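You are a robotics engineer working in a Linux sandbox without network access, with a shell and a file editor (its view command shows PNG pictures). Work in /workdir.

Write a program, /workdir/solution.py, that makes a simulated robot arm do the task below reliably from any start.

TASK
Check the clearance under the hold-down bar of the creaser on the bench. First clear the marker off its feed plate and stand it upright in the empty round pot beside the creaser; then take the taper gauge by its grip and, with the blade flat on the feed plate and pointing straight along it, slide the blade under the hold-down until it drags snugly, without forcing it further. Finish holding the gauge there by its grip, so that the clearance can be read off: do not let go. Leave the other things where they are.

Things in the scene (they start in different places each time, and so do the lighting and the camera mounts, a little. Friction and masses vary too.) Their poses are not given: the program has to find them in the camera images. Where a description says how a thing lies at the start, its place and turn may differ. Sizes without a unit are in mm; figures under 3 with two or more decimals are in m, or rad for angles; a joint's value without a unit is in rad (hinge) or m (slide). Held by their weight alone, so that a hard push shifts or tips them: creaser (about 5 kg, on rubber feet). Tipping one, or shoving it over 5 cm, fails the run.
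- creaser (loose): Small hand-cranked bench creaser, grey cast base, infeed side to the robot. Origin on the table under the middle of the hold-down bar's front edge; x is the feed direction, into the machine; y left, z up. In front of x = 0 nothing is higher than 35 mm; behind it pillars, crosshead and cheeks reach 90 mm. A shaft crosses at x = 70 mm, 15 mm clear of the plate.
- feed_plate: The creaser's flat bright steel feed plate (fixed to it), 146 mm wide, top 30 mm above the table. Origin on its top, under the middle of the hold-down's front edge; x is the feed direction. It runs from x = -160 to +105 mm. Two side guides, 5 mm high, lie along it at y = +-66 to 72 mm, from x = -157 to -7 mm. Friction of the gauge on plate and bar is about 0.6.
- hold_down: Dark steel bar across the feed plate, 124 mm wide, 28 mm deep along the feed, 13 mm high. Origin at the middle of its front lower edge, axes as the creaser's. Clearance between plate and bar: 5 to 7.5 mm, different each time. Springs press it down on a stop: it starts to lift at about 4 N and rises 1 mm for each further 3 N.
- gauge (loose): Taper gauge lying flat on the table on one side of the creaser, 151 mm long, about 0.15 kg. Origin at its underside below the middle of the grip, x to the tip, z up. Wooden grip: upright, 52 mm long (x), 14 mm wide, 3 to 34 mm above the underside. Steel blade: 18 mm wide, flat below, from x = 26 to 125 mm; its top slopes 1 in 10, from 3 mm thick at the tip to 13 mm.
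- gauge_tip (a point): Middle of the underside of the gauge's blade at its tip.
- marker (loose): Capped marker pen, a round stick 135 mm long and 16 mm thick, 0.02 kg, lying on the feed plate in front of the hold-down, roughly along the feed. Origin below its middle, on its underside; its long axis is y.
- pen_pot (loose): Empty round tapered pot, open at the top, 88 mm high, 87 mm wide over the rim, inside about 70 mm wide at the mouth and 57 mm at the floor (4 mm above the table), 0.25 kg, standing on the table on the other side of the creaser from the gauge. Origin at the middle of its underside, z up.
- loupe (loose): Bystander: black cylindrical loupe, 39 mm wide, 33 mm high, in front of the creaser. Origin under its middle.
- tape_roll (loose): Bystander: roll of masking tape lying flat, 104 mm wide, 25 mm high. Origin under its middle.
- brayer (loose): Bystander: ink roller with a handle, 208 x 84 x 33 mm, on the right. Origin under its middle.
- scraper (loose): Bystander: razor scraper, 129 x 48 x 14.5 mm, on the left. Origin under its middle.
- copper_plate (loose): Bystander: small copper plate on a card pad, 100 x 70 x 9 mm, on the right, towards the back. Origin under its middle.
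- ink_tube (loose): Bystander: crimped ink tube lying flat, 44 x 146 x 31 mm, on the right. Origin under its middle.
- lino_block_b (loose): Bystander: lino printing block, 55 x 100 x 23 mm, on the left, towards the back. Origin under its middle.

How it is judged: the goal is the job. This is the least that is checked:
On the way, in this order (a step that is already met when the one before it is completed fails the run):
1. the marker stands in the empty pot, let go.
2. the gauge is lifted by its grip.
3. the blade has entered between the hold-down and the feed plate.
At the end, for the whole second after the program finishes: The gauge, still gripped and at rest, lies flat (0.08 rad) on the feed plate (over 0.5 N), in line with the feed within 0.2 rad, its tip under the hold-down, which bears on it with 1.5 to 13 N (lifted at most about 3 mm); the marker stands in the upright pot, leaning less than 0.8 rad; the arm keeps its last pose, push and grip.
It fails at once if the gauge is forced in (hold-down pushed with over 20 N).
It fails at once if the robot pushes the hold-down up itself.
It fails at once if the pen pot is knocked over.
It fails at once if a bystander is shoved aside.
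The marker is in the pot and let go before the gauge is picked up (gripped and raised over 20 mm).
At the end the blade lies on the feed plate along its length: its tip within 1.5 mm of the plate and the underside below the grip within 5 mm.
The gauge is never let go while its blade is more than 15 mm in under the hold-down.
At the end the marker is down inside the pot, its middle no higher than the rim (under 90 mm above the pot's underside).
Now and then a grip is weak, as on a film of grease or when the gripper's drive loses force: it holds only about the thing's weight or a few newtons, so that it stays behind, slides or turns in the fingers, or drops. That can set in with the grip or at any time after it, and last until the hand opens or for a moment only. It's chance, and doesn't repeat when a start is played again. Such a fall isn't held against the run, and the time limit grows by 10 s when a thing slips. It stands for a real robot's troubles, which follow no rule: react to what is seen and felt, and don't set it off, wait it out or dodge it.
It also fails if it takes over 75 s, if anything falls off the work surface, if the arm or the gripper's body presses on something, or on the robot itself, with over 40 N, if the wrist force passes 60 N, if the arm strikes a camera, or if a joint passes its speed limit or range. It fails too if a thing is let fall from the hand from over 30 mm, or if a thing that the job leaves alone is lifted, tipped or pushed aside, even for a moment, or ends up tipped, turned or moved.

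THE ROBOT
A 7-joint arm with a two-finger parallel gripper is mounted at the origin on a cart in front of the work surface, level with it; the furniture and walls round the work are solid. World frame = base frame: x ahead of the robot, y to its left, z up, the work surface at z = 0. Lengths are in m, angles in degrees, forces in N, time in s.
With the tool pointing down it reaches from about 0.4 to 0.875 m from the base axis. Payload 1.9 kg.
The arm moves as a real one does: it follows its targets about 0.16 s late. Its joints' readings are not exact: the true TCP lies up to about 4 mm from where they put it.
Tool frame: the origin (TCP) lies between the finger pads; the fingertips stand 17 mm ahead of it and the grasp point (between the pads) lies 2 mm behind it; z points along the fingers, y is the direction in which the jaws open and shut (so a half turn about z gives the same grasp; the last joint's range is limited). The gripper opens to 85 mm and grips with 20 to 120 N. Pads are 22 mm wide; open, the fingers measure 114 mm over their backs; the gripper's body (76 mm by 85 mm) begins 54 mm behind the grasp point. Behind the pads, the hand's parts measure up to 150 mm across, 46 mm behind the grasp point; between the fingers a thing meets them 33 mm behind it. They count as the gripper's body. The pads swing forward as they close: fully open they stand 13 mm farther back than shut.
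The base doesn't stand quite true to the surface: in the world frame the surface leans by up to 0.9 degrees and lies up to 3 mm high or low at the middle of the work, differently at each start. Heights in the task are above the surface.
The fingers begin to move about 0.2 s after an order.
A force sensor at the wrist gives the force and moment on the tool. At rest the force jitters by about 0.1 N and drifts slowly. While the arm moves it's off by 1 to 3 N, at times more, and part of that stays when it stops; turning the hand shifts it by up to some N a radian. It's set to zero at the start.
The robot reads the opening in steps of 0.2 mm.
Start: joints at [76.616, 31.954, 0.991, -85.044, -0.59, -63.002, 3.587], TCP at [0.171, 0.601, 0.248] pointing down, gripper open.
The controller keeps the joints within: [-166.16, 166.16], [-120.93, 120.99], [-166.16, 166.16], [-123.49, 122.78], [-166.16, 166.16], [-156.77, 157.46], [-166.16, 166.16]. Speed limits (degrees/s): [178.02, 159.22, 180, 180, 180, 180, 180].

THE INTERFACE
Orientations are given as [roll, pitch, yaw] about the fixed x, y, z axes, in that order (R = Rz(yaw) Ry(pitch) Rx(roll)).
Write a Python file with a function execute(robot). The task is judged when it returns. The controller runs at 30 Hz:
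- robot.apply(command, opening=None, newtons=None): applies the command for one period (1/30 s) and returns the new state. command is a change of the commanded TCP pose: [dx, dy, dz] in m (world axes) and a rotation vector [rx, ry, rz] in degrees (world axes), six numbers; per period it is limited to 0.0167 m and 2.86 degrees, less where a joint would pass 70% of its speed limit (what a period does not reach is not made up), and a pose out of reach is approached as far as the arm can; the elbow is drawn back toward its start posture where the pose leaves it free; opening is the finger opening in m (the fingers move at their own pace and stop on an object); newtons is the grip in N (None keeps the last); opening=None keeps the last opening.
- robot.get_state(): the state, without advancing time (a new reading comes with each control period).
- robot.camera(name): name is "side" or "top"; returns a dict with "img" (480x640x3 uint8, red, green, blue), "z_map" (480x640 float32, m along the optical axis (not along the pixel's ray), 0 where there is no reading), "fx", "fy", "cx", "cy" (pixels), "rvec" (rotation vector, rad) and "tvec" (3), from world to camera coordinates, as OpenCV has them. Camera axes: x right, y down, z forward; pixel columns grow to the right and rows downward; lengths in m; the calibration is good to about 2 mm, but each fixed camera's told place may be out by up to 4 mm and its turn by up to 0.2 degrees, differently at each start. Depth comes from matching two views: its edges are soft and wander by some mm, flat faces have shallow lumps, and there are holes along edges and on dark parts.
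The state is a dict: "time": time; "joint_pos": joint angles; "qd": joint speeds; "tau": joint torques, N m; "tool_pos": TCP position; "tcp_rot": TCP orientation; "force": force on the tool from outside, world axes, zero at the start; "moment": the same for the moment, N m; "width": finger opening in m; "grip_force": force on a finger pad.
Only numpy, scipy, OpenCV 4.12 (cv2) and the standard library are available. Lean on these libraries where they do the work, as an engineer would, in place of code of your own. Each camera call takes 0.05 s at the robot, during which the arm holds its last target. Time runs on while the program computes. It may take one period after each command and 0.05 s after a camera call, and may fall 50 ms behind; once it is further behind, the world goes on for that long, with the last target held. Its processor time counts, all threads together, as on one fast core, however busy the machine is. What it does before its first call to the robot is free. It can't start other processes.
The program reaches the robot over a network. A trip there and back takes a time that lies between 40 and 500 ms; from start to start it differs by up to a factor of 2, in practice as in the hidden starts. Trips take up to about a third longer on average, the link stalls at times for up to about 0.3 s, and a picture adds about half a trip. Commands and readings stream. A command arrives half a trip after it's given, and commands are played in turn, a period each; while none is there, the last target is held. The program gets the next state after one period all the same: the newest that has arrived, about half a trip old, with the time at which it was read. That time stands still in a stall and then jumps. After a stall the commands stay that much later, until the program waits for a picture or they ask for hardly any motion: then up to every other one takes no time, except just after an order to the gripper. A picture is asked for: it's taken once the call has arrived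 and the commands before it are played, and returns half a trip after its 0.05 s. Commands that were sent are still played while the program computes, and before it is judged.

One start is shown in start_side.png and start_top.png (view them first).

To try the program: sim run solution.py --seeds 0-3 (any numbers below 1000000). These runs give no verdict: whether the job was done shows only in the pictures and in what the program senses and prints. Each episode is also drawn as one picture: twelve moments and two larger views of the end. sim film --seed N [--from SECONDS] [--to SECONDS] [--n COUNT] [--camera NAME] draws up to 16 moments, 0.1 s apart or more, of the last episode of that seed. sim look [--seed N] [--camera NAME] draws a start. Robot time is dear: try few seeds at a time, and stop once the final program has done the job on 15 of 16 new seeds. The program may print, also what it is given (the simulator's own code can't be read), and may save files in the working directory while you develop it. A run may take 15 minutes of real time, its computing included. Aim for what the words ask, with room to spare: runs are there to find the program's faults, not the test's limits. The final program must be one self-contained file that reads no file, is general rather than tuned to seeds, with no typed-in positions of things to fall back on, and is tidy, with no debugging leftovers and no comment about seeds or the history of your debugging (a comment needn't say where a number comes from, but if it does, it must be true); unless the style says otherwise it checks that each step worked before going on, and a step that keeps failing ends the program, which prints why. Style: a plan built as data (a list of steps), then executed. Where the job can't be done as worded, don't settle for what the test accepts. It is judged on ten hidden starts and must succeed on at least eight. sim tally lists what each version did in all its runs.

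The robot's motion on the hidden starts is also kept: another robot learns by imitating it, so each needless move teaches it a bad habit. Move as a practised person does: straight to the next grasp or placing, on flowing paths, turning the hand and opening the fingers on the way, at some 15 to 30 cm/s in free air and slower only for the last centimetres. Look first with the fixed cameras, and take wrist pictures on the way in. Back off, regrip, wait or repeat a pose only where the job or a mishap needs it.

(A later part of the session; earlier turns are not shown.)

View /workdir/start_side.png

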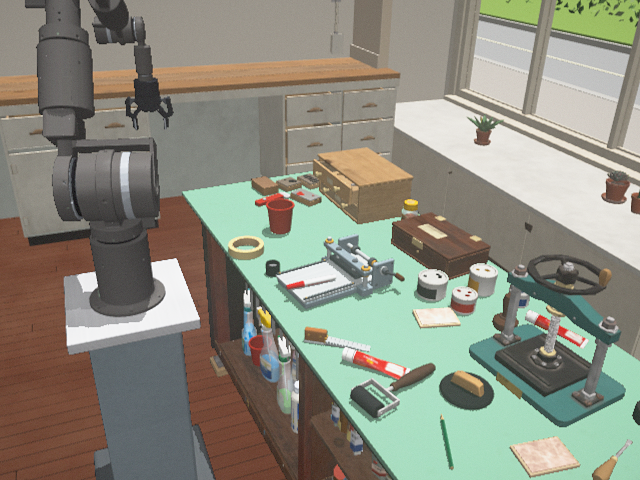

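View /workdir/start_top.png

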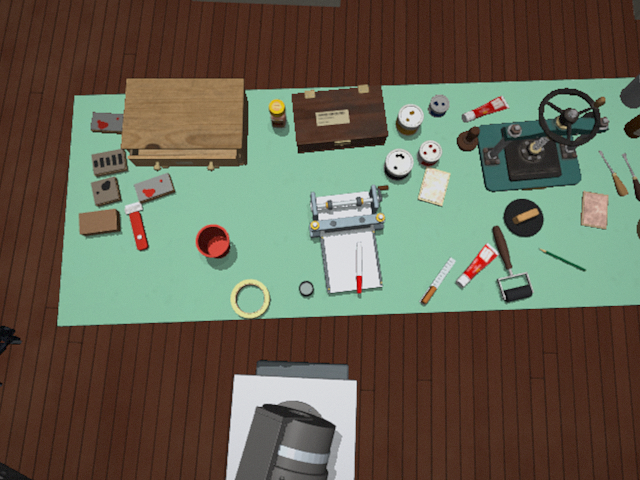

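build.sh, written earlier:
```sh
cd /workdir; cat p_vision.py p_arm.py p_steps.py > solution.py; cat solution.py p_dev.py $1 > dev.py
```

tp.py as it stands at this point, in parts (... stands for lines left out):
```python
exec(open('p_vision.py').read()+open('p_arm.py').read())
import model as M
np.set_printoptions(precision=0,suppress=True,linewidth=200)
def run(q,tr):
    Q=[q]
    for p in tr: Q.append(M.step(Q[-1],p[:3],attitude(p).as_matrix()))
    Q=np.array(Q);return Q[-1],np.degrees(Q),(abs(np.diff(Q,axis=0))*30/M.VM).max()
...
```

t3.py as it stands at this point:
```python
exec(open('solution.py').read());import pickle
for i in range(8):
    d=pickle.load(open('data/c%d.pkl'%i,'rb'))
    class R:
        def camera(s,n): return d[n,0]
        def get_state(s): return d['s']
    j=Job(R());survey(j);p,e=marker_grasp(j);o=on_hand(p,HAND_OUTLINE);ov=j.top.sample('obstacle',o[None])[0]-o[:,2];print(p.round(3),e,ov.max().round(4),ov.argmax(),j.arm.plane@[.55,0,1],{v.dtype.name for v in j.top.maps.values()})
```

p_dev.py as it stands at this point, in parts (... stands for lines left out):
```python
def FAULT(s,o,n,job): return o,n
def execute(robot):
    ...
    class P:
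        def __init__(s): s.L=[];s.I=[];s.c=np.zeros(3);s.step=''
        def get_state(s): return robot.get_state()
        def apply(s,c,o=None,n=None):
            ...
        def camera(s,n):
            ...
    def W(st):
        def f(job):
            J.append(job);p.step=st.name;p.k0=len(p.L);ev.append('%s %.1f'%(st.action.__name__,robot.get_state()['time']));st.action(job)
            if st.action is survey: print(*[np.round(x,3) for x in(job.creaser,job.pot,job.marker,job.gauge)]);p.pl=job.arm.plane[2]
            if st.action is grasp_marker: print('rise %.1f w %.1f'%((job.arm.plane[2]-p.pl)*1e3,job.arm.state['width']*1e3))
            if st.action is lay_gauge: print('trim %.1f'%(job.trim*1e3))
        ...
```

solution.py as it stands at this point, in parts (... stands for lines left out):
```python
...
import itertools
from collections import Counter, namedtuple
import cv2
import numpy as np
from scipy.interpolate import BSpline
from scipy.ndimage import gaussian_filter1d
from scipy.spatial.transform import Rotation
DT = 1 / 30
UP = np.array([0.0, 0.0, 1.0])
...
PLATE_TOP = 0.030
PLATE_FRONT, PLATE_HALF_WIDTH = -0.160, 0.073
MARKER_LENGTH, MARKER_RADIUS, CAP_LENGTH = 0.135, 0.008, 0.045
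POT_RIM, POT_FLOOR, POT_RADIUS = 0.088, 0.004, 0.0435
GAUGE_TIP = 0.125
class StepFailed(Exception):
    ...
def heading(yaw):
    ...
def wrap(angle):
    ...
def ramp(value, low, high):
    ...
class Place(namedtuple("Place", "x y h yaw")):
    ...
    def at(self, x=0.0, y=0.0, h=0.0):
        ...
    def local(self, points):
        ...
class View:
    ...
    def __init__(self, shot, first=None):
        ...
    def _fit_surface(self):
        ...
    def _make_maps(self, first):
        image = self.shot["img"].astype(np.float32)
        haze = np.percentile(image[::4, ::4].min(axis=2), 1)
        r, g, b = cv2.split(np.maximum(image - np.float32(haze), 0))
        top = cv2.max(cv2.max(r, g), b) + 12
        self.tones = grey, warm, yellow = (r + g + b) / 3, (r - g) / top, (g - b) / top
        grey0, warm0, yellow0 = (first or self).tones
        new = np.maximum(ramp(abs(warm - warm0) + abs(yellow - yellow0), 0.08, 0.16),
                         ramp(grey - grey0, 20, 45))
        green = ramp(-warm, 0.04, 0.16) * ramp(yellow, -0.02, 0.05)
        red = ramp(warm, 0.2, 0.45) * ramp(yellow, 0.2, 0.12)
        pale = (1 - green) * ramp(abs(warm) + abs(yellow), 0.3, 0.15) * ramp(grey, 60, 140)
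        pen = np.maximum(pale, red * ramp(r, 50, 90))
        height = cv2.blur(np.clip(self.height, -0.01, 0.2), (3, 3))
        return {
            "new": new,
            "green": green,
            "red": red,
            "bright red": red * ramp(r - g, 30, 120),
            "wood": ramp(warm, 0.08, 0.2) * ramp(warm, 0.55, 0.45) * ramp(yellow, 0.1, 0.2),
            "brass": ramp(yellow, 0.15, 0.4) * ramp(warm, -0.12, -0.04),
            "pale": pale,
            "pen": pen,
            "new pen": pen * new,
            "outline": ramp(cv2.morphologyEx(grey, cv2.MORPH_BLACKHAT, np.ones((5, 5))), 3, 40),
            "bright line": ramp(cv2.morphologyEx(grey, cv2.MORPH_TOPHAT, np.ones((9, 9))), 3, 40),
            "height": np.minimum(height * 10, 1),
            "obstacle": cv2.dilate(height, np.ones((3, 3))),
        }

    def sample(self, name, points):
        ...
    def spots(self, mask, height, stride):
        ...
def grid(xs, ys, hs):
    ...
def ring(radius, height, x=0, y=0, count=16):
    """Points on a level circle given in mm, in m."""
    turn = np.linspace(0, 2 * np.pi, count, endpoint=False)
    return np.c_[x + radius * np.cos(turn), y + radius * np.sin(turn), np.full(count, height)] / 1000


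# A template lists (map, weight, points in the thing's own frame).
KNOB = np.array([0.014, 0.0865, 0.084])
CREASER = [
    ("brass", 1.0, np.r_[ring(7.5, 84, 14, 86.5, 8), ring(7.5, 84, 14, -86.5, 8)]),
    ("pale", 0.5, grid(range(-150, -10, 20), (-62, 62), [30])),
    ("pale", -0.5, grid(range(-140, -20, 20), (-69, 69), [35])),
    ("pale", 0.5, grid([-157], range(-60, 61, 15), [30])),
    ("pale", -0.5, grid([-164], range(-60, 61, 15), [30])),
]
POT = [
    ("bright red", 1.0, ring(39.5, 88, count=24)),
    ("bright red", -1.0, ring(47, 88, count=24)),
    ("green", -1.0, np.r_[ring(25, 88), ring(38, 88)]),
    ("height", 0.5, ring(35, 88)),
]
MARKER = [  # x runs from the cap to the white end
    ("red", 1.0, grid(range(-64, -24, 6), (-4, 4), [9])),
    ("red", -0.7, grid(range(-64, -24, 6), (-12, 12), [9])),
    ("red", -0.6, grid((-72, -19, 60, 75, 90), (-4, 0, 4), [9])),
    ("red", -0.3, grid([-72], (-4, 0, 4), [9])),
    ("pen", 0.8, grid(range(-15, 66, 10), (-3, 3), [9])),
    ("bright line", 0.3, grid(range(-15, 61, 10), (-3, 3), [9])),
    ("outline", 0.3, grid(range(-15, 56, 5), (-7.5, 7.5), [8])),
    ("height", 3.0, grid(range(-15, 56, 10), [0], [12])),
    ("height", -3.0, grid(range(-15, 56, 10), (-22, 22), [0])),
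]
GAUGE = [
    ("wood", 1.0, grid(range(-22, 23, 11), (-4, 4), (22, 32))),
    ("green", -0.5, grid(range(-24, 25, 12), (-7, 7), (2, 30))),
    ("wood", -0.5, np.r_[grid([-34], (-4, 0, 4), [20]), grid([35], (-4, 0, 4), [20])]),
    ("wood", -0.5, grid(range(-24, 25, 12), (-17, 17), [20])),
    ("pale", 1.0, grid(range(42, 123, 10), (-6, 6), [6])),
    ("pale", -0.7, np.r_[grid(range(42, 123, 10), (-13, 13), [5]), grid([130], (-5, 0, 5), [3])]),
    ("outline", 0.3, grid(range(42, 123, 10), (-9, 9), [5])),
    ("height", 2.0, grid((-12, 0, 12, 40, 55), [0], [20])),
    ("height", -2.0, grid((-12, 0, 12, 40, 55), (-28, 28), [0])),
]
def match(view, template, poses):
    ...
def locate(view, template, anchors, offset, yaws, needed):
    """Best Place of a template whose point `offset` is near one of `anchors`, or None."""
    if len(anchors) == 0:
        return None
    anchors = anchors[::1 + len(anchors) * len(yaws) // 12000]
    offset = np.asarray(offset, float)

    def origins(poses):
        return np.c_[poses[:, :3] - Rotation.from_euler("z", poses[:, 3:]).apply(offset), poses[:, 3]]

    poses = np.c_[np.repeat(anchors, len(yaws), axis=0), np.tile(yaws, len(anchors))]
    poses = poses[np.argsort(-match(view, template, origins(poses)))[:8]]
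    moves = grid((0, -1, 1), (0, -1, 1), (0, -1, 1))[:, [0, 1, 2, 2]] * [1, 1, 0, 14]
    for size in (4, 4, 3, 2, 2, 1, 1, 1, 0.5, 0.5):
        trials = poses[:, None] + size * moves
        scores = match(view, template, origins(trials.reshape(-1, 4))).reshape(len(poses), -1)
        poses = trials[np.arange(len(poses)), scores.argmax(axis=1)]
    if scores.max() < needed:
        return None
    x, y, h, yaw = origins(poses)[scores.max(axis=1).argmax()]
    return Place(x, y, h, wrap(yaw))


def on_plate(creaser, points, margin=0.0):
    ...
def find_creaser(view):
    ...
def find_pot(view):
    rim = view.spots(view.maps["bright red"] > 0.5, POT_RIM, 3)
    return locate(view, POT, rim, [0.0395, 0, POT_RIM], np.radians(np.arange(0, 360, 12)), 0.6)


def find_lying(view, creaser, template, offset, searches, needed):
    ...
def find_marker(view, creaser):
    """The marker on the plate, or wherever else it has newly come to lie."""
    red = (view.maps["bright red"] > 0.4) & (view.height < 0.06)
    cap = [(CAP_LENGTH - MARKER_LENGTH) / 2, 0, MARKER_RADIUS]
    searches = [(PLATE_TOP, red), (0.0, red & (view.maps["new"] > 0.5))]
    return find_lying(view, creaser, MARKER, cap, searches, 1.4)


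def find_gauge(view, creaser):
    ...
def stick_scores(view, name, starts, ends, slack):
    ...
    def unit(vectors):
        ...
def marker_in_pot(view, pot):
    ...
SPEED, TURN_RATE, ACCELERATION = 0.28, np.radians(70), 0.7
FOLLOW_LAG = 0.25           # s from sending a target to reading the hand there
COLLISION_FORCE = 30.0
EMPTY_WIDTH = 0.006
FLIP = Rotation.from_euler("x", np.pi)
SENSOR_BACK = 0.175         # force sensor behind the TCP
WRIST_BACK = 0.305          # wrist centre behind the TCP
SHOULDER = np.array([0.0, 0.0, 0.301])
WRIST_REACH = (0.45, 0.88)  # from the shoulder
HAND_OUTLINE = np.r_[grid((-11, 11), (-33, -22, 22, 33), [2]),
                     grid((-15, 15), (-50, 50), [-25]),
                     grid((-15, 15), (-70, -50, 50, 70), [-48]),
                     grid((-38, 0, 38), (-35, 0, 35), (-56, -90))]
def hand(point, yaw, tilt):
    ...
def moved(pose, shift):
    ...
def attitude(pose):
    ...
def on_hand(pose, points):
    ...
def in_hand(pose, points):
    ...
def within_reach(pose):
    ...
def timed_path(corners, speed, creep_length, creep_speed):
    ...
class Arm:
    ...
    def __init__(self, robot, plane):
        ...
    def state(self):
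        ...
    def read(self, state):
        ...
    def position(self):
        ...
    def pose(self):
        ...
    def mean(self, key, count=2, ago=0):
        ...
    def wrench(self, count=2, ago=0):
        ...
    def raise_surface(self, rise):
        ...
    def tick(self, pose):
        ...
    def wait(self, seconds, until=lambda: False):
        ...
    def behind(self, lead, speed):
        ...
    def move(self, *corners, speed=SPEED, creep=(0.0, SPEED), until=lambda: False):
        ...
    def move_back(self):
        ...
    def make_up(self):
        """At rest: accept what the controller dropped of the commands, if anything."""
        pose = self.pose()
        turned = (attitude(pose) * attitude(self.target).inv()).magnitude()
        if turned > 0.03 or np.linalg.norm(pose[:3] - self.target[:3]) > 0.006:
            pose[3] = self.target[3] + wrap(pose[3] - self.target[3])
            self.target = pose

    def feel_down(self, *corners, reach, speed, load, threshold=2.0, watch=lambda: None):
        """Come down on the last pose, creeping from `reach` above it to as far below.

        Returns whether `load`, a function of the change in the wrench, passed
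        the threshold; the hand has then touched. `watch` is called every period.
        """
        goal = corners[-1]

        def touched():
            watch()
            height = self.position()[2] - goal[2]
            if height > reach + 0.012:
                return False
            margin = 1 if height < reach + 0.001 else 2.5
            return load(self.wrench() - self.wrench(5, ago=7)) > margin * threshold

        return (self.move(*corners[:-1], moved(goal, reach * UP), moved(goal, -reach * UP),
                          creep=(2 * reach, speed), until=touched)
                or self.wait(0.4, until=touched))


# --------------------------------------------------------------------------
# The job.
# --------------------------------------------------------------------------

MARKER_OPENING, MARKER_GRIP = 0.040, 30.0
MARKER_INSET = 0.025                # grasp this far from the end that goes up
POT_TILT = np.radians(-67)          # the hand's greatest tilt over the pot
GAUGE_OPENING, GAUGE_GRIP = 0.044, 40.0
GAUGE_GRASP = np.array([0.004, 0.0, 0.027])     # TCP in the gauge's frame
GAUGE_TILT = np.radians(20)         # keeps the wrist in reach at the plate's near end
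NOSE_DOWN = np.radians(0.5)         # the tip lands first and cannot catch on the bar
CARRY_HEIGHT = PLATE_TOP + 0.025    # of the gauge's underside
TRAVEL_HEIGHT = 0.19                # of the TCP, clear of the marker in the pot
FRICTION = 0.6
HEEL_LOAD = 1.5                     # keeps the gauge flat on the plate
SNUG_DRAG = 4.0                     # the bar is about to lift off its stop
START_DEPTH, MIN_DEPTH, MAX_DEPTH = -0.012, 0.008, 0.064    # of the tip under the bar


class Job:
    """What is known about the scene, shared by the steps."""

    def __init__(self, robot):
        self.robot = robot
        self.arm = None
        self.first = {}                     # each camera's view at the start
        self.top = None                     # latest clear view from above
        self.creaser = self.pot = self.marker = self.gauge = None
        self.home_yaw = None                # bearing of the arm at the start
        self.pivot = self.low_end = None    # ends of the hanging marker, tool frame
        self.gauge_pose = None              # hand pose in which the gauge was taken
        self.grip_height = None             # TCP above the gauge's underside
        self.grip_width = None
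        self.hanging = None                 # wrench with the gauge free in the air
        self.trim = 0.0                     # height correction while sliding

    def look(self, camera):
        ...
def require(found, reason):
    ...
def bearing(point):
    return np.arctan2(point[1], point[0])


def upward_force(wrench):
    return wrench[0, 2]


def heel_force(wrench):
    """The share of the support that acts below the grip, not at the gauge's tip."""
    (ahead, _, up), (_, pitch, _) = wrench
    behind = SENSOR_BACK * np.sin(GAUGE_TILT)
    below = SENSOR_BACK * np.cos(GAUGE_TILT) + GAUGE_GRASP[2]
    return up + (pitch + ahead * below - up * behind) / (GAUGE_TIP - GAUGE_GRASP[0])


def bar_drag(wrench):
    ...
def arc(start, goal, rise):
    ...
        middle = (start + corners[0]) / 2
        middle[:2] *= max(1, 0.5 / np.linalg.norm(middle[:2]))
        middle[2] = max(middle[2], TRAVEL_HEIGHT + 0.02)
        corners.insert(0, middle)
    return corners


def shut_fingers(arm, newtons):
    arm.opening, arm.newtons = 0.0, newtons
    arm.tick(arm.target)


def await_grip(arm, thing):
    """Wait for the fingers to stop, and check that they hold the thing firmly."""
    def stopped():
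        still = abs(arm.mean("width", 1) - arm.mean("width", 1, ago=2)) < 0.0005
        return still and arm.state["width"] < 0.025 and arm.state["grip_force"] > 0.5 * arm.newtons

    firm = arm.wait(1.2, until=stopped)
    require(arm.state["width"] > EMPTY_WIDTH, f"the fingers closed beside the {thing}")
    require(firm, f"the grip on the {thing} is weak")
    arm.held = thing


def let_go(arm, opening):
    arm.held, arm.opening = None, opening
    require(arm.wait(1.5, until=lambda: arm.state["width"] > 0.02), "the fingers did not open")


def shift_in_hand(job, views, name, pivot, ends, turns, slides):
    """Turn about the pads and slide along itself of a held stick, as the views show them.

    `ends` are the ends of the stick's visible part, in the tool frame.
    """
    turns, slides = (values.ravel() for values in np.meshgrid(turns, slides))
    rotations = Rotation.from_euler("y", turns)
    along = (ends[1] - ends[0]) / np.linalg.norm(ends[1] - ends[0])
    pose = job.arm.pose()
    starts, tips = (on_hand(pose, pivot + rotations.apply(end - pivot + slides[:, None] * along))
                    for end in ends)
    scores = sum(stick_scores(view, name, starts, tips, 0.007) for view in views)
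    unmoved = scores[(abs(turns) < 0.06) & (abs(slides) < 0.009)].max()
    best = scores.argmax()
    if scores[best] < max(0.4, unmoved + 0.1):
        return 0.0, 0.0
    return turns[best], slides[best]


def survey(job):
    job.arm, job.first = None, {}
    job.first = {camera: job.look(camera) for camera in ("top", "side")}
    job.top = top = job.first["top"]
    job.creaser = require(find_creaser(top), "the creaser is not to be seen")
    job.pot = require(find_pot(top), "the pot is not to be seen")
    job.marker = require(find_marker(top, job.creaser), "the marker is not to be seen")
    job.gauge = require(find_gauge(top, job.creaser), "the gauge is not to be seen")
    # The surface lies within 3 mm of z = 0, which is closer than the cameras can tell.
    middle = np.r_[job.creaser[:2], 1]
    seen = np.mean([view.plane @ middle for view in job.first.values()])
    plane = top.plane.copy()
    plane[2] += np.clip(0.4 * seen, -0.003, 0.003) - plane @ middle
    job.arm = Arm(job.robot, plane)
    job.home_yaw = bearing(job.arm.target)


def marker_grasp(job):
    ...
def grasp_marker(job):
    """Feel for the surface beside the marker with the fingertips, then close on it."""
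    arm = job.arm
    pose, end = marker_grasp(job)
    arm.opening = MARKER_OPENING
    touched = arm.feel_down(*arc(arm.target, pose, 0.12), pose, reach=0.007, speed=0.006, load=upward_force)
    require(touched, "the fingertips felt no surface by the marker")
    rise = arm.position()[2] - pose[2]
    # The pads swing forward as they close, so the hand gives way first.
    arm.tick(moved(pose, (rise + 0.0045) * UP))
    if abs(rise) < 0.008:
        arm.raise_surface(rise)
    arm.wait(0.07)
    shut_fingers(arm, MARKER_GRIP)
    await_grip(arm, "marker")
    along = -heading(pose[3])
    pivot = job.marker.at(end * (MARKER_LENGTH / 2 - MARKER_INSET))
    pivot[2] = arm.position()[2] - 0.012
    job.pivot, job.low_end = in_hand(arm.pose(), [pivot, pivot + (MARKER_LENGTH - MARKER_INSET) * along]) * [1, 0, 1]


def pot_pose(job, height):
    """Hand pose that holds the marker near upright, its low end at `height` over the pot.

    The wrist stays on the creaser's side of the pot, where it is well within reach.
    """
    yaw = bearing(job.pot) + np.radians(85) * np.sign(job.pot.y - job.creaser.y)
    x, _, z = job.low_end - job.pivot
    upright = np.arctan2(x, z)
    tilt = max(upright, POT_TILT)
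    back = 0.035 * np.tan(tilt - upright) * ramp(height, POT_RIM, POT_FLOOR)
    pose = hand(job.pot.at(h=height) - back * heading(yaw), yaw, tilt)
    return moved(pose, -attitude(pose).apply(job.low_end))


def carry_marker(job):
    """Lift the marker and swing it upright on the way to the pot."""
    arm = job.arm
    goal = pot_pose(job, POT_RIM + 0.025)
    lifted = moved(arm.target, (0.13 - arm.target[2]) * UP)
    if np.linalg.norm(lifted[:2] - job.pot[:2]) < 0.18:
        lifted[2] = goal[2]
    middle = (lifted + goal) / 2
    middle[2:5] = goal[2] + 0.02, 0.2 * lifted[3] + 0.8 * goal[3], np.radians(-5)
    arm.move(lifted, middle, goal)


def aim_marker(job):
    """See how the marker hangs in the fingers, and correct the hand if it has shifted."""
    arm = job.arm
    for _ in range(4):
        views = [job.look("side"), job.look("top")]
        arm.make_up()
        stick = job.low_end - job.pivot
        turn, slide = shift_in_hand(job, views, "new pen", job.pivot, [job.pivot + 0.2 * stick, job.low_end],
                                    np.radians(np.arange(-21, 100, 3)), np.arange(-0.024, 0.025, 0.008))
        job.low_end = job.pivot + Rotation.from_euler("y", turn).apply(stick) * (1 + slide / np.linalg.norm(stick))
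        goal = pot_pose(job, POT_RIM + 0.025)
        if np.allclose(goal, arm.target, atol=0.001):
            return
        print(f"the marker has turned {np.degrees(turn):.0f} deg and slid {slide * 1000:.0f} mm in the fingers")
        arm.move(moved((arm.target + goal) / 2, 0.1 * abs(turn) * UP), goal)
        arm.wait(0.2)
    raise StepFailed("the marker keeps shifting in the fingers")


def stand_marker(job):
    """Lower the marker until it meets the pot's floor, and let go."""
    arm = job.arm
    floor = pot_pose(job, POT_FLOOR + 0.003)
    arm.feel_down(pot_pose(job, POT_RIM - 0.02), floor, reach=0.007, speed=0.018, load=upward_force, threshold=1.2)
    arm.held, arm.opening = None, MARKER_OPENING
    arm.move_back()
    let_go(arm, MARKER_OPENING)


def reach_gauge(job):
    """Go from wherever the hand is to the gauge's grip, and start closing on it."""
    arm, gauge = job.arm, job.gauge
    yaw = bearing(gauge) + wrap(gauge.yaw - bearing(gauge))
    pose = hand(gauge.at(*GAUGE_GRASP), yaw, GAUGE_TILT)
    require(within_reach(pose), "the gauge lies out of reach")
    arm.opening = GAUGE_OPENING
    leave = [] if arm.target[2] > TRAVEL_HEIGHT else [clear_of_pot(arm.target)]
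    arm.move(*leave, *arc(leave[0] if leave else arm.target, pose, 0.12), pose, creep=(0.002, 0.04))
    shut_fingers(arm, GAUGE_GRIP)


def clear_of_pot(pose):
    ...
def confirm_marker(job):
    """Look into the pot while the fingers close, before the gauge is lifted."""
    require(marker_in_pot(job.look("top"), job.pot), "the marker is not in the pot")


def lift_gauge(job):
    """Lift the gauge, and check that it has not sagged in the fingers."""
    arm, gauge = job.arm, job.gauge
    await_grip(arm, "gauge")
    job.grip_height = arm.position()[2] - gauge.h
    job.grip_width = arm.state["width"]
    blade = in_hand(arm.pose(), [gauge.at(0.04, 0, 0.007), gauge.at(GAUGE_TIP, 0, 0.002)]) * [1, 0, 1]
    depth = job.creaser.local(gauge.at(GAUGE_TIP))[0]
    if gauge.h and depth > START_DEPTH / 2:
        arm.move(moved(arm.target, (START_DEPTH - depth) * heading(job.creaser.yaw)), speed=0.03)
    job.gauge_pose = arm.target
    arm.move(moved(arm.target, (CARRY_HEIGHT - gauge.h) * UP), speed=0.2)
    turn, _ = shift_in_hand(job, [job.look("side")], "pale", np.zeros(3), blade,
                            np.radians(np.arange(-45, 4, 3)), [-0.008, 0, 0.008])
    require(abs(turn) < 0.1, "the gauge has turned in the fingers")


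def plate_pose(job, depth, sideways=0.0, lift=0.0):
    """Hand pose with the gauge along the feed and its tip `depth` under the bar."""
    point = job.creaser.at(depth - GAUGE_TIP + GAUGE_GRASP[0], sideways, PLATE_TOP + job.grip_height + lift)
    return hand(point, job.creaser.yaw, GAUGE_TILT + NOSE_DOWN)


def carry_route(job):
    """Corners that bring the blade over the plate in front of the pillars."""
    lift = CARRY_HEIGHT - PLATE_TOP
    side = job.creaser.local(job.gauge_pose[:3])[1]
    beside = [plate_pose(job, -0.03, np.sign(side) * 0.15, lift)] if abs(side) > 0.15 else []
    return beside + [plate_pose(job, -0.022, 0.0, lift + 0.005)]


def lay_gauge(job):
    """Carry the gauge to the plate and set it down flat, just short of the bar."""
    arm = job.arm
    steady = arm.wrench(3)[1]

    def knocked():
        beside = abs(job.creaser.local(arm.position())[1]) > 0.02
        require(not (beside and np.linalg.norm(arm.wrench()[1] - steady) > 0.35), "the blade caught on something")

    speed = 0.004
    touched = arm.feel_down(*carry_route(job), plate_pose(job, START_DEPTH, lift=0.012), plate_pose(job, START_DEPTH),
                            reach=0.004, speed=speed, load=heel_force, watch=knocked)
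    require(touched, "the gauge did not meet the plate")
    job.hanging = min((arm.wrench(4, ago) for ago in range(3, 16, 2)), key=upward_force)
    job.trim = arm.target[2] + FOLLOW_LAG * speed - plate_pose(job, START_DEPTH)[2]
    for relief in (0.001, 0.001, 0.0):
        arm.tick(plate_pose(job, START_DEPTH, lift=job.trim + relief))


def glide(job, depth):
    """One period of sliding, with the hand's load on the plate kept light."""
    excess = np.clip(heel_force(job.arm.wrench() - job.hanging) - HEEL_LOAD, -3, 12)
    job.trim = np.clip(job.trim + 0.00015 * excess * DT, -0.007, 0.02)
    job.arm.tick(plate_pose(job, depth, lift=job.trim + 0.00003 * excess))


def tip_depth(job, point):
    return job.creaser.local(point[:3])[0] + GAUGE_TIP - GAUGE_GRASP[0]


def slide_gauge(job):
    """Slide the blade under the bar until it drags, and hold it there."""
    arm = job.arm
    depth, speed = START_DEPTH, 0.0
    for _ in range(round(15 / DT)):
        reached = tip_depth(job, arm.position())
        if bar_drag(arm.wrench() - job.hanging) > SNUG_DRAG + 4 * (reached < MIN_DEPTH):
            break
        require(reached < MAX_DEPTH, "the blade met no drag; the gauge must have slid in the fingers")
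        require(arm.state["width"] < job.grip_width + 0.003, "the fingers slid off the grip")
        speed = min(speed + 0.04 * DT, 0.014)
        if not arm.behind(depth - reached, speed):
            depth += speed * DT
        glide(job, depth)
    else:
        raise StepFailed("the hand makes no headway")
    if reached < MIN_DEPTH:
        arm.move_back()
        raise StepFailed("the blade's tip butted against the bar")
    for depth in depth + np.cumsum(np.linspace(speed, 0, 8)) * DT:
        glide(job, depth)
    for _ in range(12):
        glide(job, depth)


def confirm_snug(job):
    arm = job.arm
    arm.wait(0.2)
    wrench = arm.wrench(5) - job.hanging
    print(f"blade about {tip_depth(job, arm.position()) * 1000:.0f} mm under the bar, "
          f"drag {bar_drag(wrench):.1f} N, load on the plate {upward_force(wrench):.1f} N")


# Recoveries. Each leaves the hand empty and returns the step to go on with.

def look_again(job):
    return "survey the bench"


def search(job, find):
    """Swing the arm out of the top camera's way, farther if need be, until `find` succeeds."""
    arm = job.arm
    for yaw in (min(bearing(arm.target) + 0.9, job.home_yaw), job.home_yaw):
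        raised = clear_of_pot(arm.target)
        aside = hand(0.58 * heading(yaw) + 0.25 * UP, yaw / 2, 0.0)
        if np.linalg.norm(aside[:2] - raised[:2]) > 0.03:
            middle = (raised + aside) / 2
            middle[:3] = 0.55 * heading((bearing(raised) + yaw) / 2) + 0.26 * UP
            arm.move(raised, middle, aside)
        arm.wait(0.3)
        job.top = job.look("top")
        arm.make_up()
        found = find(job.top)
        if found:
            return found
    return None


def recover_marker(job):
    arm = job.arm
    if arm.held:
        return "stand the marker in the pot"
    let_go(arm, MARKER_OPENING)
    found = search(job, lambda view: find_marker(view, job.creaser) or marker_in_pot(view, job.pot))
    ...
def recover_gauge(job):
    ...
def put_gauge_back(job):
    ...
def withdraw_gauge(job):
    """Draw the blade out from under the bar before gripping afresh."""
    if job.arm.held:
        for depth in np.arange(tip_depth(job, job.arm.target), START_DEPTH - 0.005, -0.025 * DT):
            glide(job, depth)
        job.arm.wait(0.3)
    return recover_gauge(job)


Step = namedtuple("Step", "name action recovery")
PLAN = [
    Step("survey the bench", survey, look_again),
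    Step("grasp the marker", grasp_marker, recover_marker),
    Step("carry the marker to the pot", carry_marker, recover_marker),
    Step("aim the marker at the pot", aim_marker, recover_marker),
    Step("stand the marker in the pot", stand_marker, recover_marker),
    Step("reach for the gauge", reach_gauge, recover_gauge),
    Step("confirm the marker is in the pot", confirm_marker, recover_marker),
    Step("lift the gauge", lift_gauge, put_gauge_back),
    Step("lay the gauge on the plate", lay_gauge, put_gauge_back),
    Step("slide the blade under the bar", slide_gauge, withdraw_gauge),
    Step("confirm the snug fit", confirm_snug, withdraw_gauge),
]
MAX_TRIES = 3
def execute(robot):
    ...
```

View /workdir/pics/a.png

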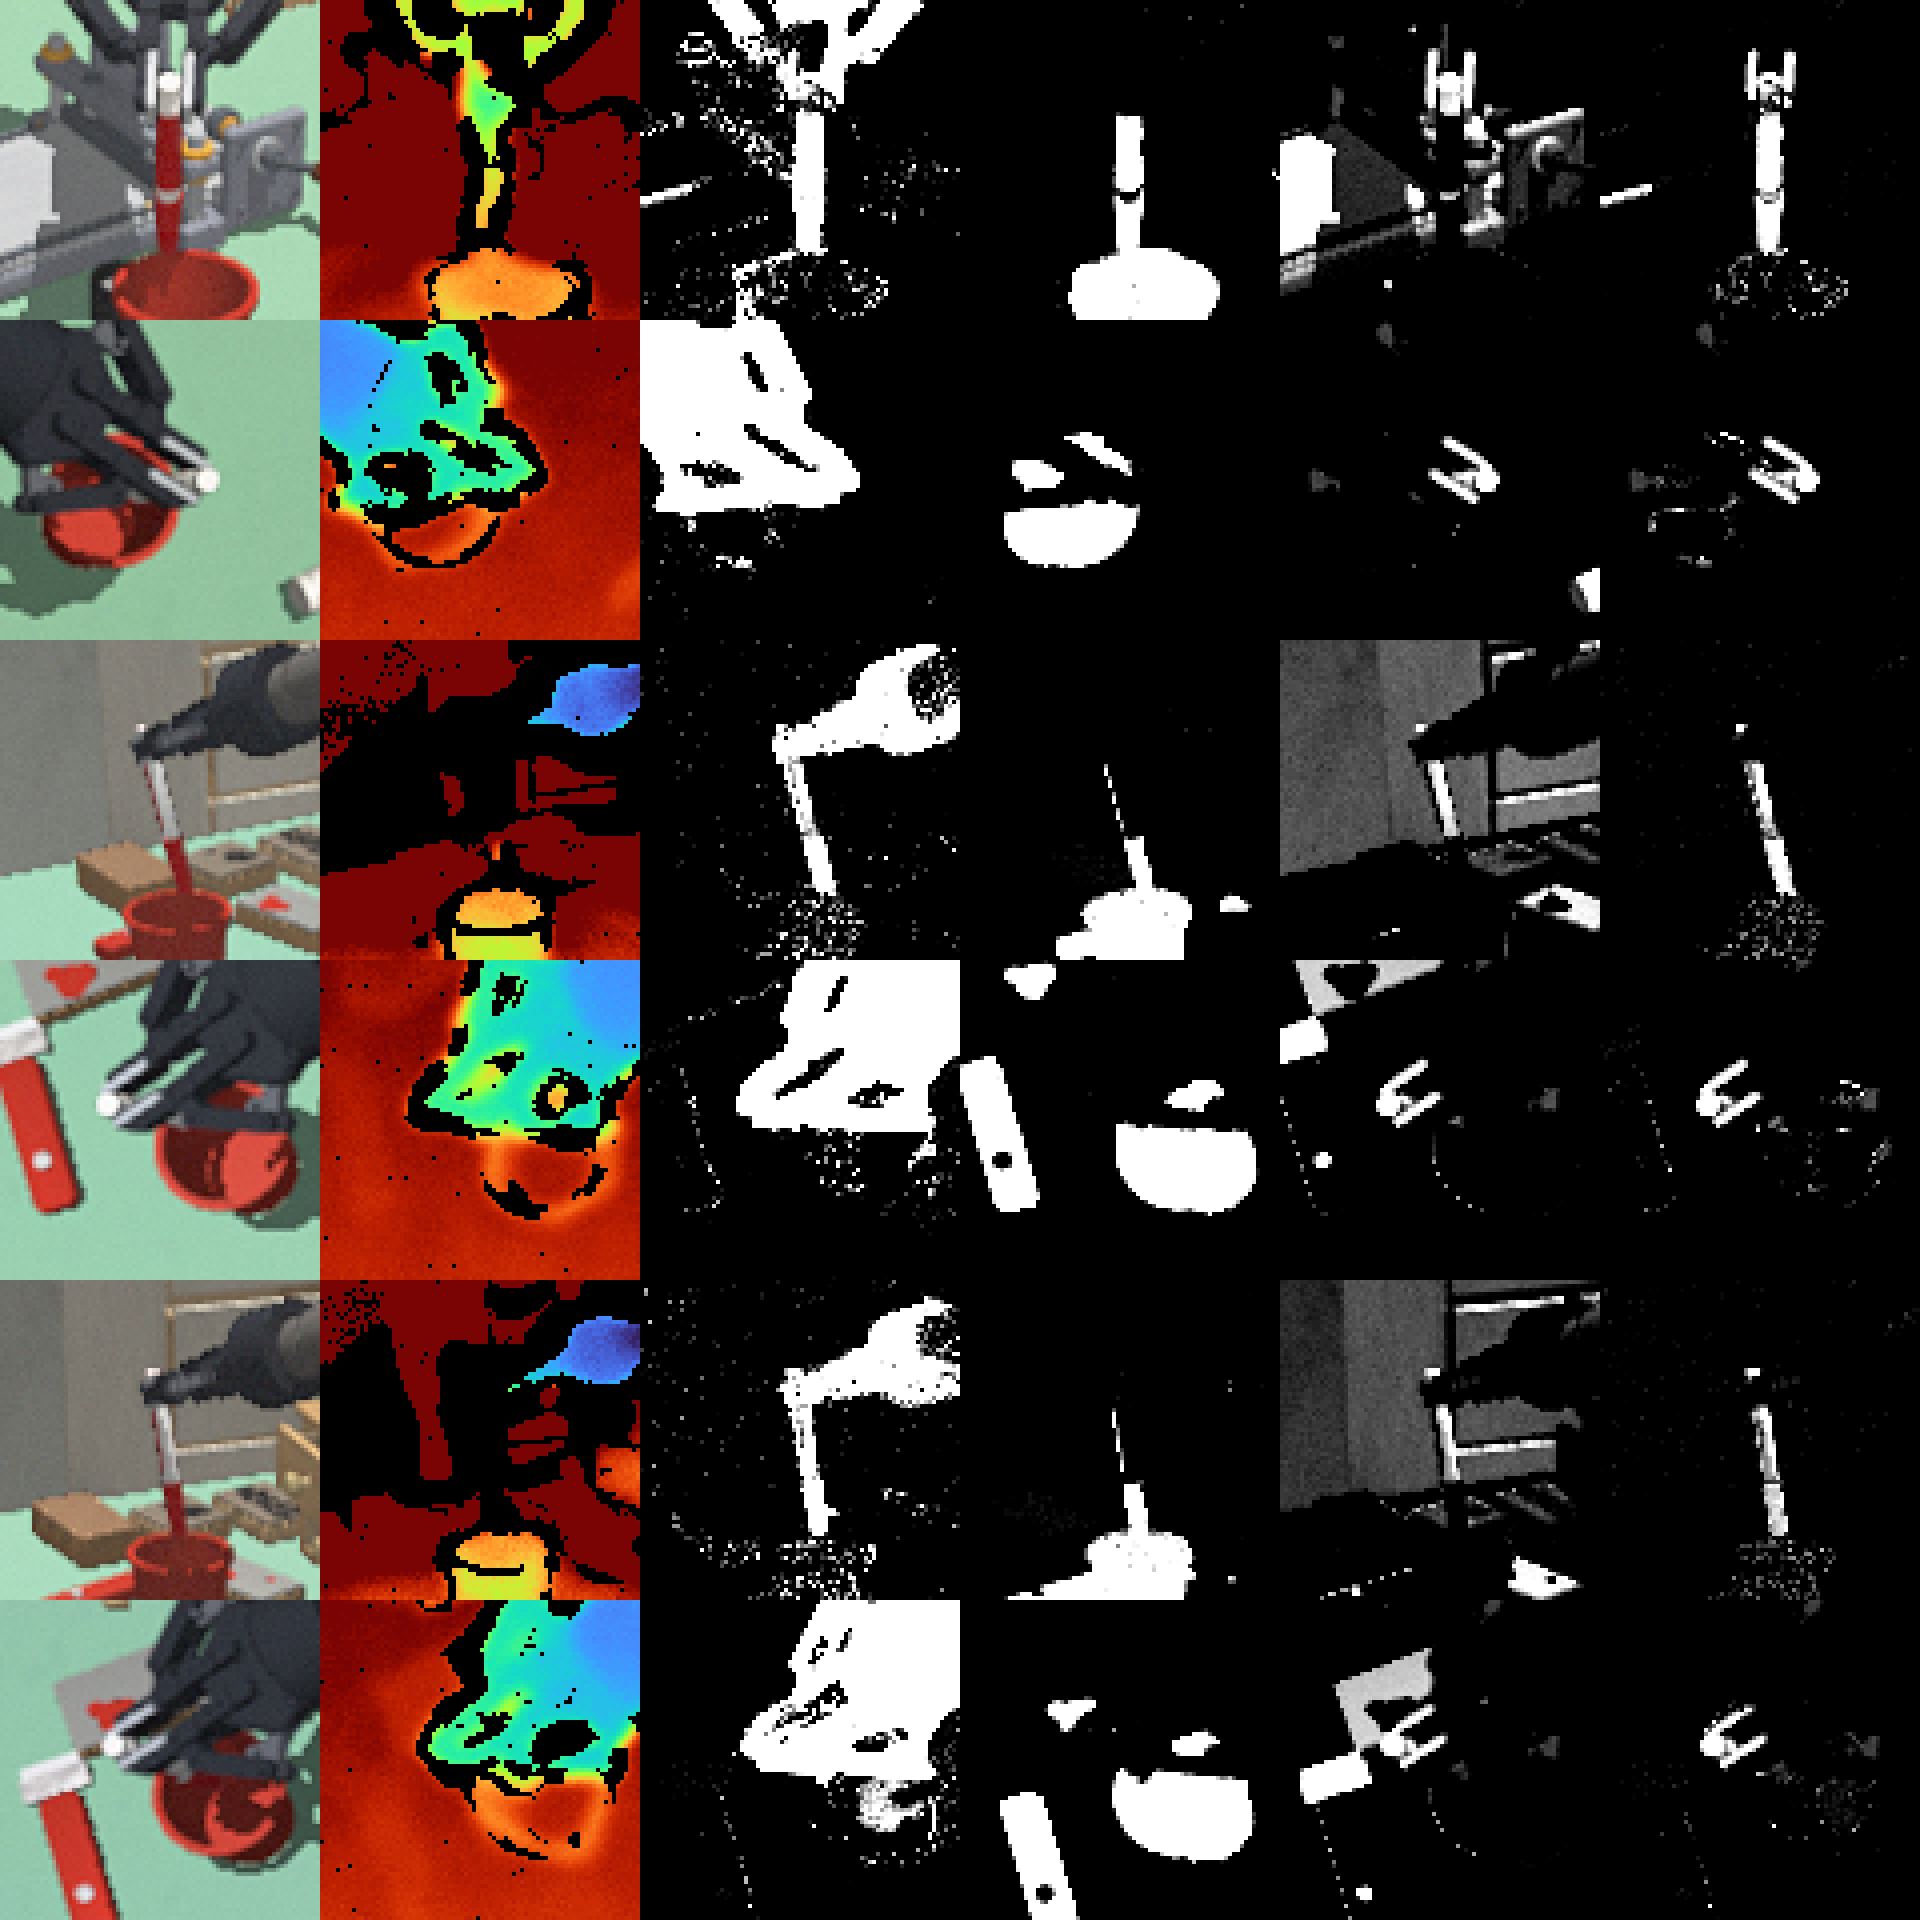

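```bash
cd /workdir; python3 - <<'E'
def edit(f,pairs):
    s=open(f).read()
    for a,b in pairs:
        if isinstance(a,tuple):
            i=s.index(a[0]);j=s.index(a[1],i);s=s[:i]+b+s[j:]
        else:
            assert s.count(a)==1,a
            s=s.replace(a,b)
    open(f,'w').write(s)
edit('p_vision.py',[
('''        new = np.maximum(ramp(abs(warm - warm0) + abs(yellow - yellow0), 0.08, 0.16),
                         ramp(grey - grey0, 20, 45))
''','''        tint_change = abs(cv2.blur(warm - warm0, (3, 3))) + abs(cv2.blur(yellow - yellow0, (3, 3)))
        new = np.maximum(ramp(tint_change, 0.08, 0.16), ramp(grey - grey0, 20, 45))
'''),
('''        pale = (1 - green) * ramp(abs(warm) + abs(yellow), 0.3, 0.15) * ramp(grey, 60, 140)
        pen = np.maximum(pale, red * ramp(r, 50, 90))
''','''        steel = (1 - green) * ramp(abs(warm) + abs(yellow), 0.3, 0.15) * ramp(grey, 30, 55)
        pen = np.maximum(steel * ramp(grey, 50, 100), red * ramp(r, 40, 70))
'''),
('''            "pale": pale,
''','''            "steel": steel,
            "pale": steel * ramp(grey, 40, 140),
'''),
('ramp(r - g, 30, 120)','ramp(r - g, 20, 120)'),
('''    ("green", -1.0, np.r_[ring(25, 88), ring(38, 88)]),
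''','''    ("red", 0.3, ring(39.5, 88, count=24)),
    ("green", -1.0, np.r_[ring(25, 88), ring(40, 88)]),
'''),
('view.maps["bright red"] > 0.5','view.maps["bright red"] > 0.2'),
('view.maps["bright red"] > 0.4','view.maps["bright red"] > 0.2'),
('("pale", 1.0, grid(range(42','("steel", 1.0, grid(range(42'),
('("pale", -0.7, np.r_','("steel", -0.7, np.r_'),
('''    x, y, h, yaw = origins(poses)[scores.max(axis=1).argmax()]
    return Place(x, y, h, wrap(yaw))''','''    x, y, h, yaw = origins(poses)[scores.max(axis=1).argmax()]
    return Place(x, y, round(h, 4), wrap(yaw))'''),
])
edit('p_arm.py',[
(("    def feel_down","        goal = corners[-1]"),'''    def feel_down(self, *corners, reach, speed, load, threshold=2.0):
        """Come down on the last pose, creeping from `reach` above it to as far below.

        Returns whether the hand touched, which is when `load`, a function of
        the change in the wrench, passes the threshold.
        """
'''),
('''            watch()
''',''),
('''            if height > reach + 0.012:
                return False
            margin = 1 if height < reach + 0.001 else 2.5
            return load(self.wrench() - self.wrench(5, ago=7)) > margin * threshold
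''','''            if height > reach + 0.025:
                return False
            needed = threshold if height < reach + 0.001 else 6.0
            return load(self.wrench() - self.wrench(5, ago=7)) > needed
'''),
])
edit('p_steps.py',[
("MARKER_GRIP = 0.040, 30.0","MARKER_GRIP = 0.040, 20.0"),
("np.radians(-67) ","np.radians(-69) "),
("[0.004, 0.0, 0.027]","[0.004, 0.0, 0.029]"),
("NOSE_DOWN = np.radians(0.5) ","NOSE_DOWN = np.radians(0.6) "),
("HEEL_LOAD = 1.5 ","HEEL_LOAD = 2.0 "),
("START_DEPTH, MIN_DEPTH, MAX_DEPTH = -0.012, 0.008, 0.064    # of the tip under the bar",
"""# How far the tip is under the bar's front edge: the gauge comes down between the
# first two depths, and a clearance of 5 to 7.5 mm stops it between the last two.
APPROACH_DEPTH, LANDED_DEPTH, MIN_DEPTH, MAX_DEPTH = -0.025, -0.006, 0.008, 0.064"""),
("        self.trim = 0.0                     # height correction while sliding\n",
"""        self.free_drag = 0.0                # what bar_drag reads before the bar is met
        self.depth = self.trim = 0.0        # targets on the plate: tip depth, height correction
"""),
(("def heel_force","def arc"),'''def tip_force(wrench):
    """The share of the gauge's support that acts at its tip."""
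    (ahead, _, up), (_, pitch, _) = wrench
    behind = SENSOR_BACK * np.sin(GAUGE_TILT)
    below = SENSOR_BACK * np.cos(GAUGE_TILT) + GAUGE_GRASP[2]
    return (up * behind - ahead * below - pitch) / (GAUGE_TIP - GAUGE_GRASP[0])


def heel_force(wrench):
    """The share of the gauge's support that acts below its grip."""
    return upward_force(wrench) - tip_force(wrench)


def bar_drag(wrench):
    """The resistance to sliding beyond that of the hand's own load on the plate."""
    ahead, _, up = wrench[0]
    return -ahead - FRICTION * up


'''),
(("def shut_fingers","    def stopped"),'''def grip(arm, thing, newtons):
    """Close the fingers, and check that they hold the thing firmly."""
    arm.opening, arm.newtons = 0.0, newtons

'''),
(("def shift_in_hand","def survey"),'''def turn_in_hand(job, name, pivot, ends, turns):
    """Which of `turns` about the pads a held stick has made, as the side camera shows it.

    `pivot` and `ends`, the ends of the stick's visible part, are in the tool frame.
    """
    view = job.look("side")
    pose = job.arm.pose()
    starts, tips = (on_hand(pose, pivot + Rotation.from_euler("y", turns).apply(end - pivot)) for end in ends)
    scores = stick_scores(view, name, starts, tips, 0.007)
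    unturned = scores[abs(turns) < 0.06].max()
    return turns[scores.argmax()] if scores.max() > max(0.35, unturned + 0.12) else 0.0


'''),
('''    shut_fingers(arm, MARKER_GRIP)
    await_grip(arm, "marker")
''','''    grip(arm, "marker", MARKER_GRIP)
'''),
(("def pot_pose","def carry_marker"),'''def pot_pose(job, height):
    """Hand pose that holds the marker near upright, its low end at `height` over the pot.

    The wrist stays on the creaser's side of the pot, well within reach, and so
    that the side camera sees the plane in which the marker could swing.
    """
    x, _, z = job.low_end - job.pivot
    upright = np.arctan2(x, z)
    tilt = max(upright, POT_TILT)
    sight = bearing(job.pot.at() - job.first["side"].eye)
    best = None
    for angle in np.radians([85, 95, 105, 115]):
        yaw = bearing(job.pot) + angle * np.sign(job.pot.y - job.creaser.y)
        pose = hand(job.pot.at(h=height) - 0.045 * np.tan(tilt - upright) * heading(yaw), yaw, tilt)
        pose = moved(pose, -attitude(pose).apply(job.low_end))
        if best is None or within_reach(pose):
            best = pose
        if abs(np.sin(yaw - sight)) > 0.45:
            break
    return best


'''),
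("goal = pot_pose(job, POT_RIM + 0.025)\n    lifted","goal = pot_pose(job, POT_RIM + 0.03)\n    lifted"),
(("def aim_marker","def stand_marker"),'''def aim_marker(job):
    """See how the marker hangs in the fingers, and correct the hand if it has turned."""
    arm = job.arm
    for _ in range(4):
        stick = job.low_end - job.pivot
        turn = turn_in_hand(job, "new pen", job.pivot, [job.pivot + 0.2 * stick, job.low_end],
                            np.radians(np.arange(-90, 103, 3)))
        if not turn:
            return
        print(f"the marker has turned {np.degrees(turn):.0f} deg in the fingers")
        job.low_end = job.pivot + Rotation.from_euler("y", turn).apply(stick)
        goal = pot_pose(job, POT_RIM + 0.03)
        arm.move(moved((arm.target + goal) / 2, 0.05 * abs(turn) * UP), goal)
        arm.wait(0.2)
    raise StepFailed("the marker keeps turning in the fingers")


'''),
("arm.feel_down(pot_pose(job, POT_RIM - 0.02), floor, reach=0.007, speed=0.018, load=upward_force, threshold=1.2)",
 "arm.feel_down(pot_pose(job, POT_RIM), floor, reach=0.007, speed=0.015, load=upward_force, threshold=1.2)"),
("gauge's grip, and start closing on it.","gauge's grip."),
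('''pose, creep=(0.002, 0.04))
    shut_fingers(arm, GAUGE_GRIP)
''','''pose, creep=(0.002, 0.04))
'''),
("Look into the pot while the fingers close, before","Look into the pot while the hand comes to rest, before"),
('await_grip(arm, "gauge")','grip(arm, "gauge", GAUGE_GRIP)'),
("if gauge.h and depth > START_DEPTH / 2:","if gauge.h and depth > LANDED_DEPTH:"),
("(START_DEPTH - depth) * heading","(APPROACH_DEPTH - depth) * heading"),
(("    turn, _ = shift_in_hand",'    require(abs(turn)'),'''    turn = turn_in_hand(job, "steel", np.zeros(3), blade, np.radians(np.arange(-45, 4, 3)))
'''),
(("def carry_route","# Recoveries"),'''def carry_route(job):
    """Corners that bring the blade over the plate in front of the pillars."""
    lift = CARRY_HEIGHT - PLATE_TOP
    side = job.creaser.local(job.gauge_pose[:3])[1]
    beside = [plate_pose(job, APPROACH_DEPTH, np.sign(side) * 0.17, lift)] if abs(side) > 0.17 else []
    return beside + [plate_pose(job, APPROACH_DEPTH, 0.0, lift + 0.005)]


def carry_gauge(job):
    """Bring the gauge to just above the plate, in line with the feed."""
    arm = job.arm
    steady = arm.wrench(3)

    def touched():
        change = arm.wrench() - steady
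        if abs(job.creaser.local(arm.position())[1]) > 0.02:
            require(np.linalg.norm(change[1]) < 0.35, "the blade caught on something")
        return upward_force(change) > 8

    job.depth, job.trim = APPROACH_DEPTH, 0.006
    goal = plate_pose(job, job.depth, lift=job.trim)
    if arm.move(*carry_route(job), goal, creep=(0.001, 0.01), until=touched):
        arm.move_back()
        raise StepFailed("the gauge met the plate too soon")


def tip_depth(job):
    return job.creaser.local(job.arm.position())[0] + GAUGE_TIP - GAUGE_GRASP[0]


def land_gauge(job):
    """Set the gauge down tip first, then flat.

    The hand creeps forward all the while, which keeps the joints from sticking.
    """
    arm = job.arm
    job.hanging = None
    for _ in range(round(8 / DT)):
        above = arm.position()[2] - arm.target[2]
        if job.hanging is None and above < 0.003:
            job.hanging = arm.wrench(4)
        change = np.zeros((2, 3)) if job.hanging is None else arm.wrench() - job.hanging
        if heel_force(change) > HEEL_LOAD and upward_force(change) > HEEL_LOAD:
            return
        require(job.trim > -0.008, "the gauge did not meet the plate")
        sink = 0.0012 if tip_force(change) > 0.5 else 0.004
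        if job.hanging is not None and not arm.behind(above, sink):
            job.trim -= sink * DT
        job.depth = min(job.depth + 0.008 * DT, LANDED_DEPTH)
        arm.tick(plate_pose(job, job.depth, lift=job.trim))
    raise StepFailed("the hand makes no headway")


def glide(job, speed):
    """One period of sliding, with the hand's load on the plate kept light."""
    arm = job.arm
    if not arm.behind(np.sign(speed) * (job.depth - tip_depth(job)) - 0.002, abs(speed)):
        job.depth += speed * DT
    excess = np.clip(heel_force(arm.wrench() - job.hanging) - HEEL_LOAD, -3, 8)
    job.trim = np.clip(job.trim + 0.0001 * excess * DT, -0.009, 0.02)
    arm.tick(plate_pose(job, job.depth, lift=job.trim + 0.00003 * excess))


def slide_gauge(job):
    """Slide the blade under the bar until it drags, and stop there."""
    arm = job.arm
    free, speed = [0.0], 0.008
    for _ in range(round(12 / DT)):
        drag = bar_drag(arm.wrench() - job.hanging)
        if tip_depth(job) < MIN_DEPTH:
            free.append(drag)
            if drag > 2 * SNUG_DRAG:
                arm.move_back()
                job.depth = tip_depth(job)
                raise StepFailed("the blade's tip butted against the bar")
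        elif drag - np.median(free[-20:]) > SNUG_DRAG:
            break
        require(tip_depth(job) < MAX_DEPTH, "the blade met no drag; the gauge must have slid in the fingers")
        require(arm.state["width"] < job.grip_width + 0.003, "the fingers slid off the grip")
        speed = min(speed + 0.02 * DT, 0.014)
        glide(job, speed)
    else:
        raise StepFailed("the hand makes no headway")
    job.free_drag = np.median(free[-20:])
    for slowing in np.r_[np.linspace(speed, 0, 6), np.zeros(10)]:
        glide(job, slowing)


def confirm_snug(job):
    arm = job.arm
    arm.wait(0.2)
    wrench = arm.wrench(5) - job.hanging
    print(f"blade about {tip_depth(job) * 1000:.0f} mm under the bar, "
          f"drag {bar_drag(wrench) - job.free_drag:.1f} N, load on the plate {upward_force(wrench):.1f} N")


'''),
(("        for depth in np.arange(tip_depth","        job.arm.wait(0.3)"),'''        for _ in range(round(8 / DT)):
            if job.depth < APPROACH_DEPTH:
                break
            glide(job, -0.03)
'''),
('''    Step("lay the gauge on the plate", lay_gauge, put_gauge_back),
''','''    Step("carry the gauge to the plate", carry_gauge, put_gauge_back),
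    Step("lay the gauge flat", land_gauge, put_gauge_back),
'''),
])
E
sed -i 's/is lay_gauge/is land_gauge/' p_dev.py; sh build.sh
cat > t5.py <<'E'
exec(open('solution.py').read());import pickle,sys
np.set_printoptions(precision=1,suppress=True,linewidth=200)
_m=match
for i in range(8):
    d=pickle.load(open('data/c%d.pkl'%i,'rb'));c=d['top',0];ref=None
    for name,k in (('full',1),('shade',.45),('stripes',None),('bright',1.25)):
        g=np.ones((480,640,1))*k if k else (.45+.55*((np.indices((480,640)).sum(0)//37)%2))[...,None]
        v=View(dict(c,img=np.clip(c['img']*g,0,255).astype('u1')));cr=find_creaser(v);r=[cr,find_pot(v),find_marker(v,cr),find_gauge(v,cr)]
        ref=ref or r
        print(i,name,*['%.2f/%.1fmm/%.1f'%(match(v,T,np.array([x]))[0],np.hypot(x.x-y.x,x.y-y.y)*1e3,0 if T is POT else np.degrees(x.yaw-y.yaw)) if x else 'NONE' for x,y,T in zip(r,ref,(CREASER,POT,MARKER,GAUGE))],sep='  ')
E
python3 t5.py
```

```text
0  full  1.55/0.0mm/0.0  1.41/0.0mm/0.0  2.59/0.0mm/0.0  2.37/0.0mm/0.0
0  shade  1.09/0.5mm/-0.4  0.83/0.1mm/0.0  2.21/0.3mm/-0.4  2.36/0.0mm/0.0
0  stripes  1.23/0.6mm/0.0  1.22/0.6mm/0.0  2.59/0.3mm/-0.4  2.36/0.0mm/0.0
0  bright  1.49/0.1mm/0.0  1.43/0.8mm/0.0  2.54/0.0mm/0.0  2.37/0.0mm/-0.0
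1  full  1.59/0.0mm/0.0  1.51/0.0mm/0.0  2.53/0.0mm/0.0  2.40/0.0mm/0.0
1  shade  1.19/0.1mm/-0.0  0.92/0.0mm/0.0  2.04/0.1mm/0.0  2.36/0.0mm/-0.4
1  stripes  1.33/0.0mm/0.0  1.19/0.1mm/0.0  2.54/0.1mm/0.0  2.40/0.0mm/0.0
1  bright  1.51/0.0mm/0.0  1.53/1.0mm/0.0  2.50/0.4mm/0.0  2.40/0.0mm/0.0
2  full  1.53/0.0mm/0.0  1.47/0.0mm/0.0  2.59/0.0mm/0.0  2.17/0.0mm/0.0
2  shade  1.05/0.3mm/0.4  0.88/0.3mm/0.0  2.24/0.0mm/0.0  2.16/2.0mm/1.2
2  stripes  1.18/0.3mm/0.4  1.23/0.4mm/0.0  2.54/2.2mm/0.0  2.18/1.8mm/0.8
2  bright  1.45/0.5mm/0.0  1.48/0.8mm/0.0  2.61/1.0mm/0.0  2.17/0.0mm/0.0
3  full  1.58/0.0mm/0.0  1.50/0.0mm/0.0  2.47/0.0mm/0.0  2.44/0.0mm/0.0
3  shade  1.07/0.3mm/-0.6  0.91/0.2mm/0.0  2.14/0.2mm/0.0  2.38/0.5mm/0.4
3  stripes  1.23/0.5mm/-0.8  1.36/0.2mm/0.0  2.48/0.0mm/0.0  2.42/0.5mm/0.4
3  bright  1.53/0.5mm/0.0  1.52/0.3mm/0.0  2.49/0.0mm/0.0  2.45/0.6mm/-0.0
4  full  1.49/0.0mm/0.0  1.34/0.0mm/0.0  2.65/0.0mm/0.0  2.36/0.0mm/0.0
4  shade  1.31/0.5mm/0.0  0.88/1.5mm/0.0  2.28/1.5mm/0.4  2.33/0.2mm/0.0
4  stripes  1.41/0.0mm/0.0  1.20/0.5mm/0.0  2.57/3.0mm/0.0  2.35/0.2mm/0.0
4  bright  1.39/0.0mm/0.0  1.34/0.7mm/0.0  2.42/0.0mm/0.0  2.37/0.0mm/0.0
5  full  1.55/0.0mm/0.0  1.49/0.0mm/0.0  2.64/0.0mm/0.0  2.34/0.0mm/0.0
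5  shade  1.32/0.4mm/0.0  0.93/0.7mm/0.0  2.27/1.9mm/-0.4  2.31/0.2mm/-0.4
5  stripes  1.46/0.3mm/0.4  1.33/0.4mm/0.0  2.50/2.5mm/-0.4  2.32/0.2mm/0.0
5  bright  1.46/0.0mm/0.0  1.48/0.6mm/0.0  2.47/0.0mm/0.0  2.35/0.2mm/0.0
6  full  1.54/0.0mm/0.0  1.41/0.0mm/0.0  2.51/0.0mm/0.0  2.26/0.0mm/0.0
6  shade  1.14/0.6mm/0.4  0.82/0.4mm/0.0  1.95/0.0mm/0.0  2.21/0.2mm/-0.4
6  stripes  1.29/0.6mm/0.4  1.14/0.5mm/0.0  2.53/0.0mm/0.0  2.24/0.2mm/0.0
6  bright  1.45/0.0mm/0.0  1.52/0.7mm/0.0  2.60/0.5mm/-0.0  2.28/0.0mm/0.0
7  full  1.57/0.0mm/0.0  1.49/0.0mm/0.0  2.52/0.0mm/0.0  2.34/0.0mm/0.0
7  shade  1.11/0.3mm/0.2  0.86/0.0mm/0.0  2.03/2.1mm/0.0  2.27/0.1mm/-0.0
7  stripes  1.33/0.0mm/0.0  1.25/0.2mm/0.0  2.31/2.5mm/-0.4  2.35/0.1mm/-0.0
7  bright  1.48/0.5mm/0.0  1.51/0.2mm/0.0  2.57/0.1mm/0.0  2.35/0.0mm/0.0
```

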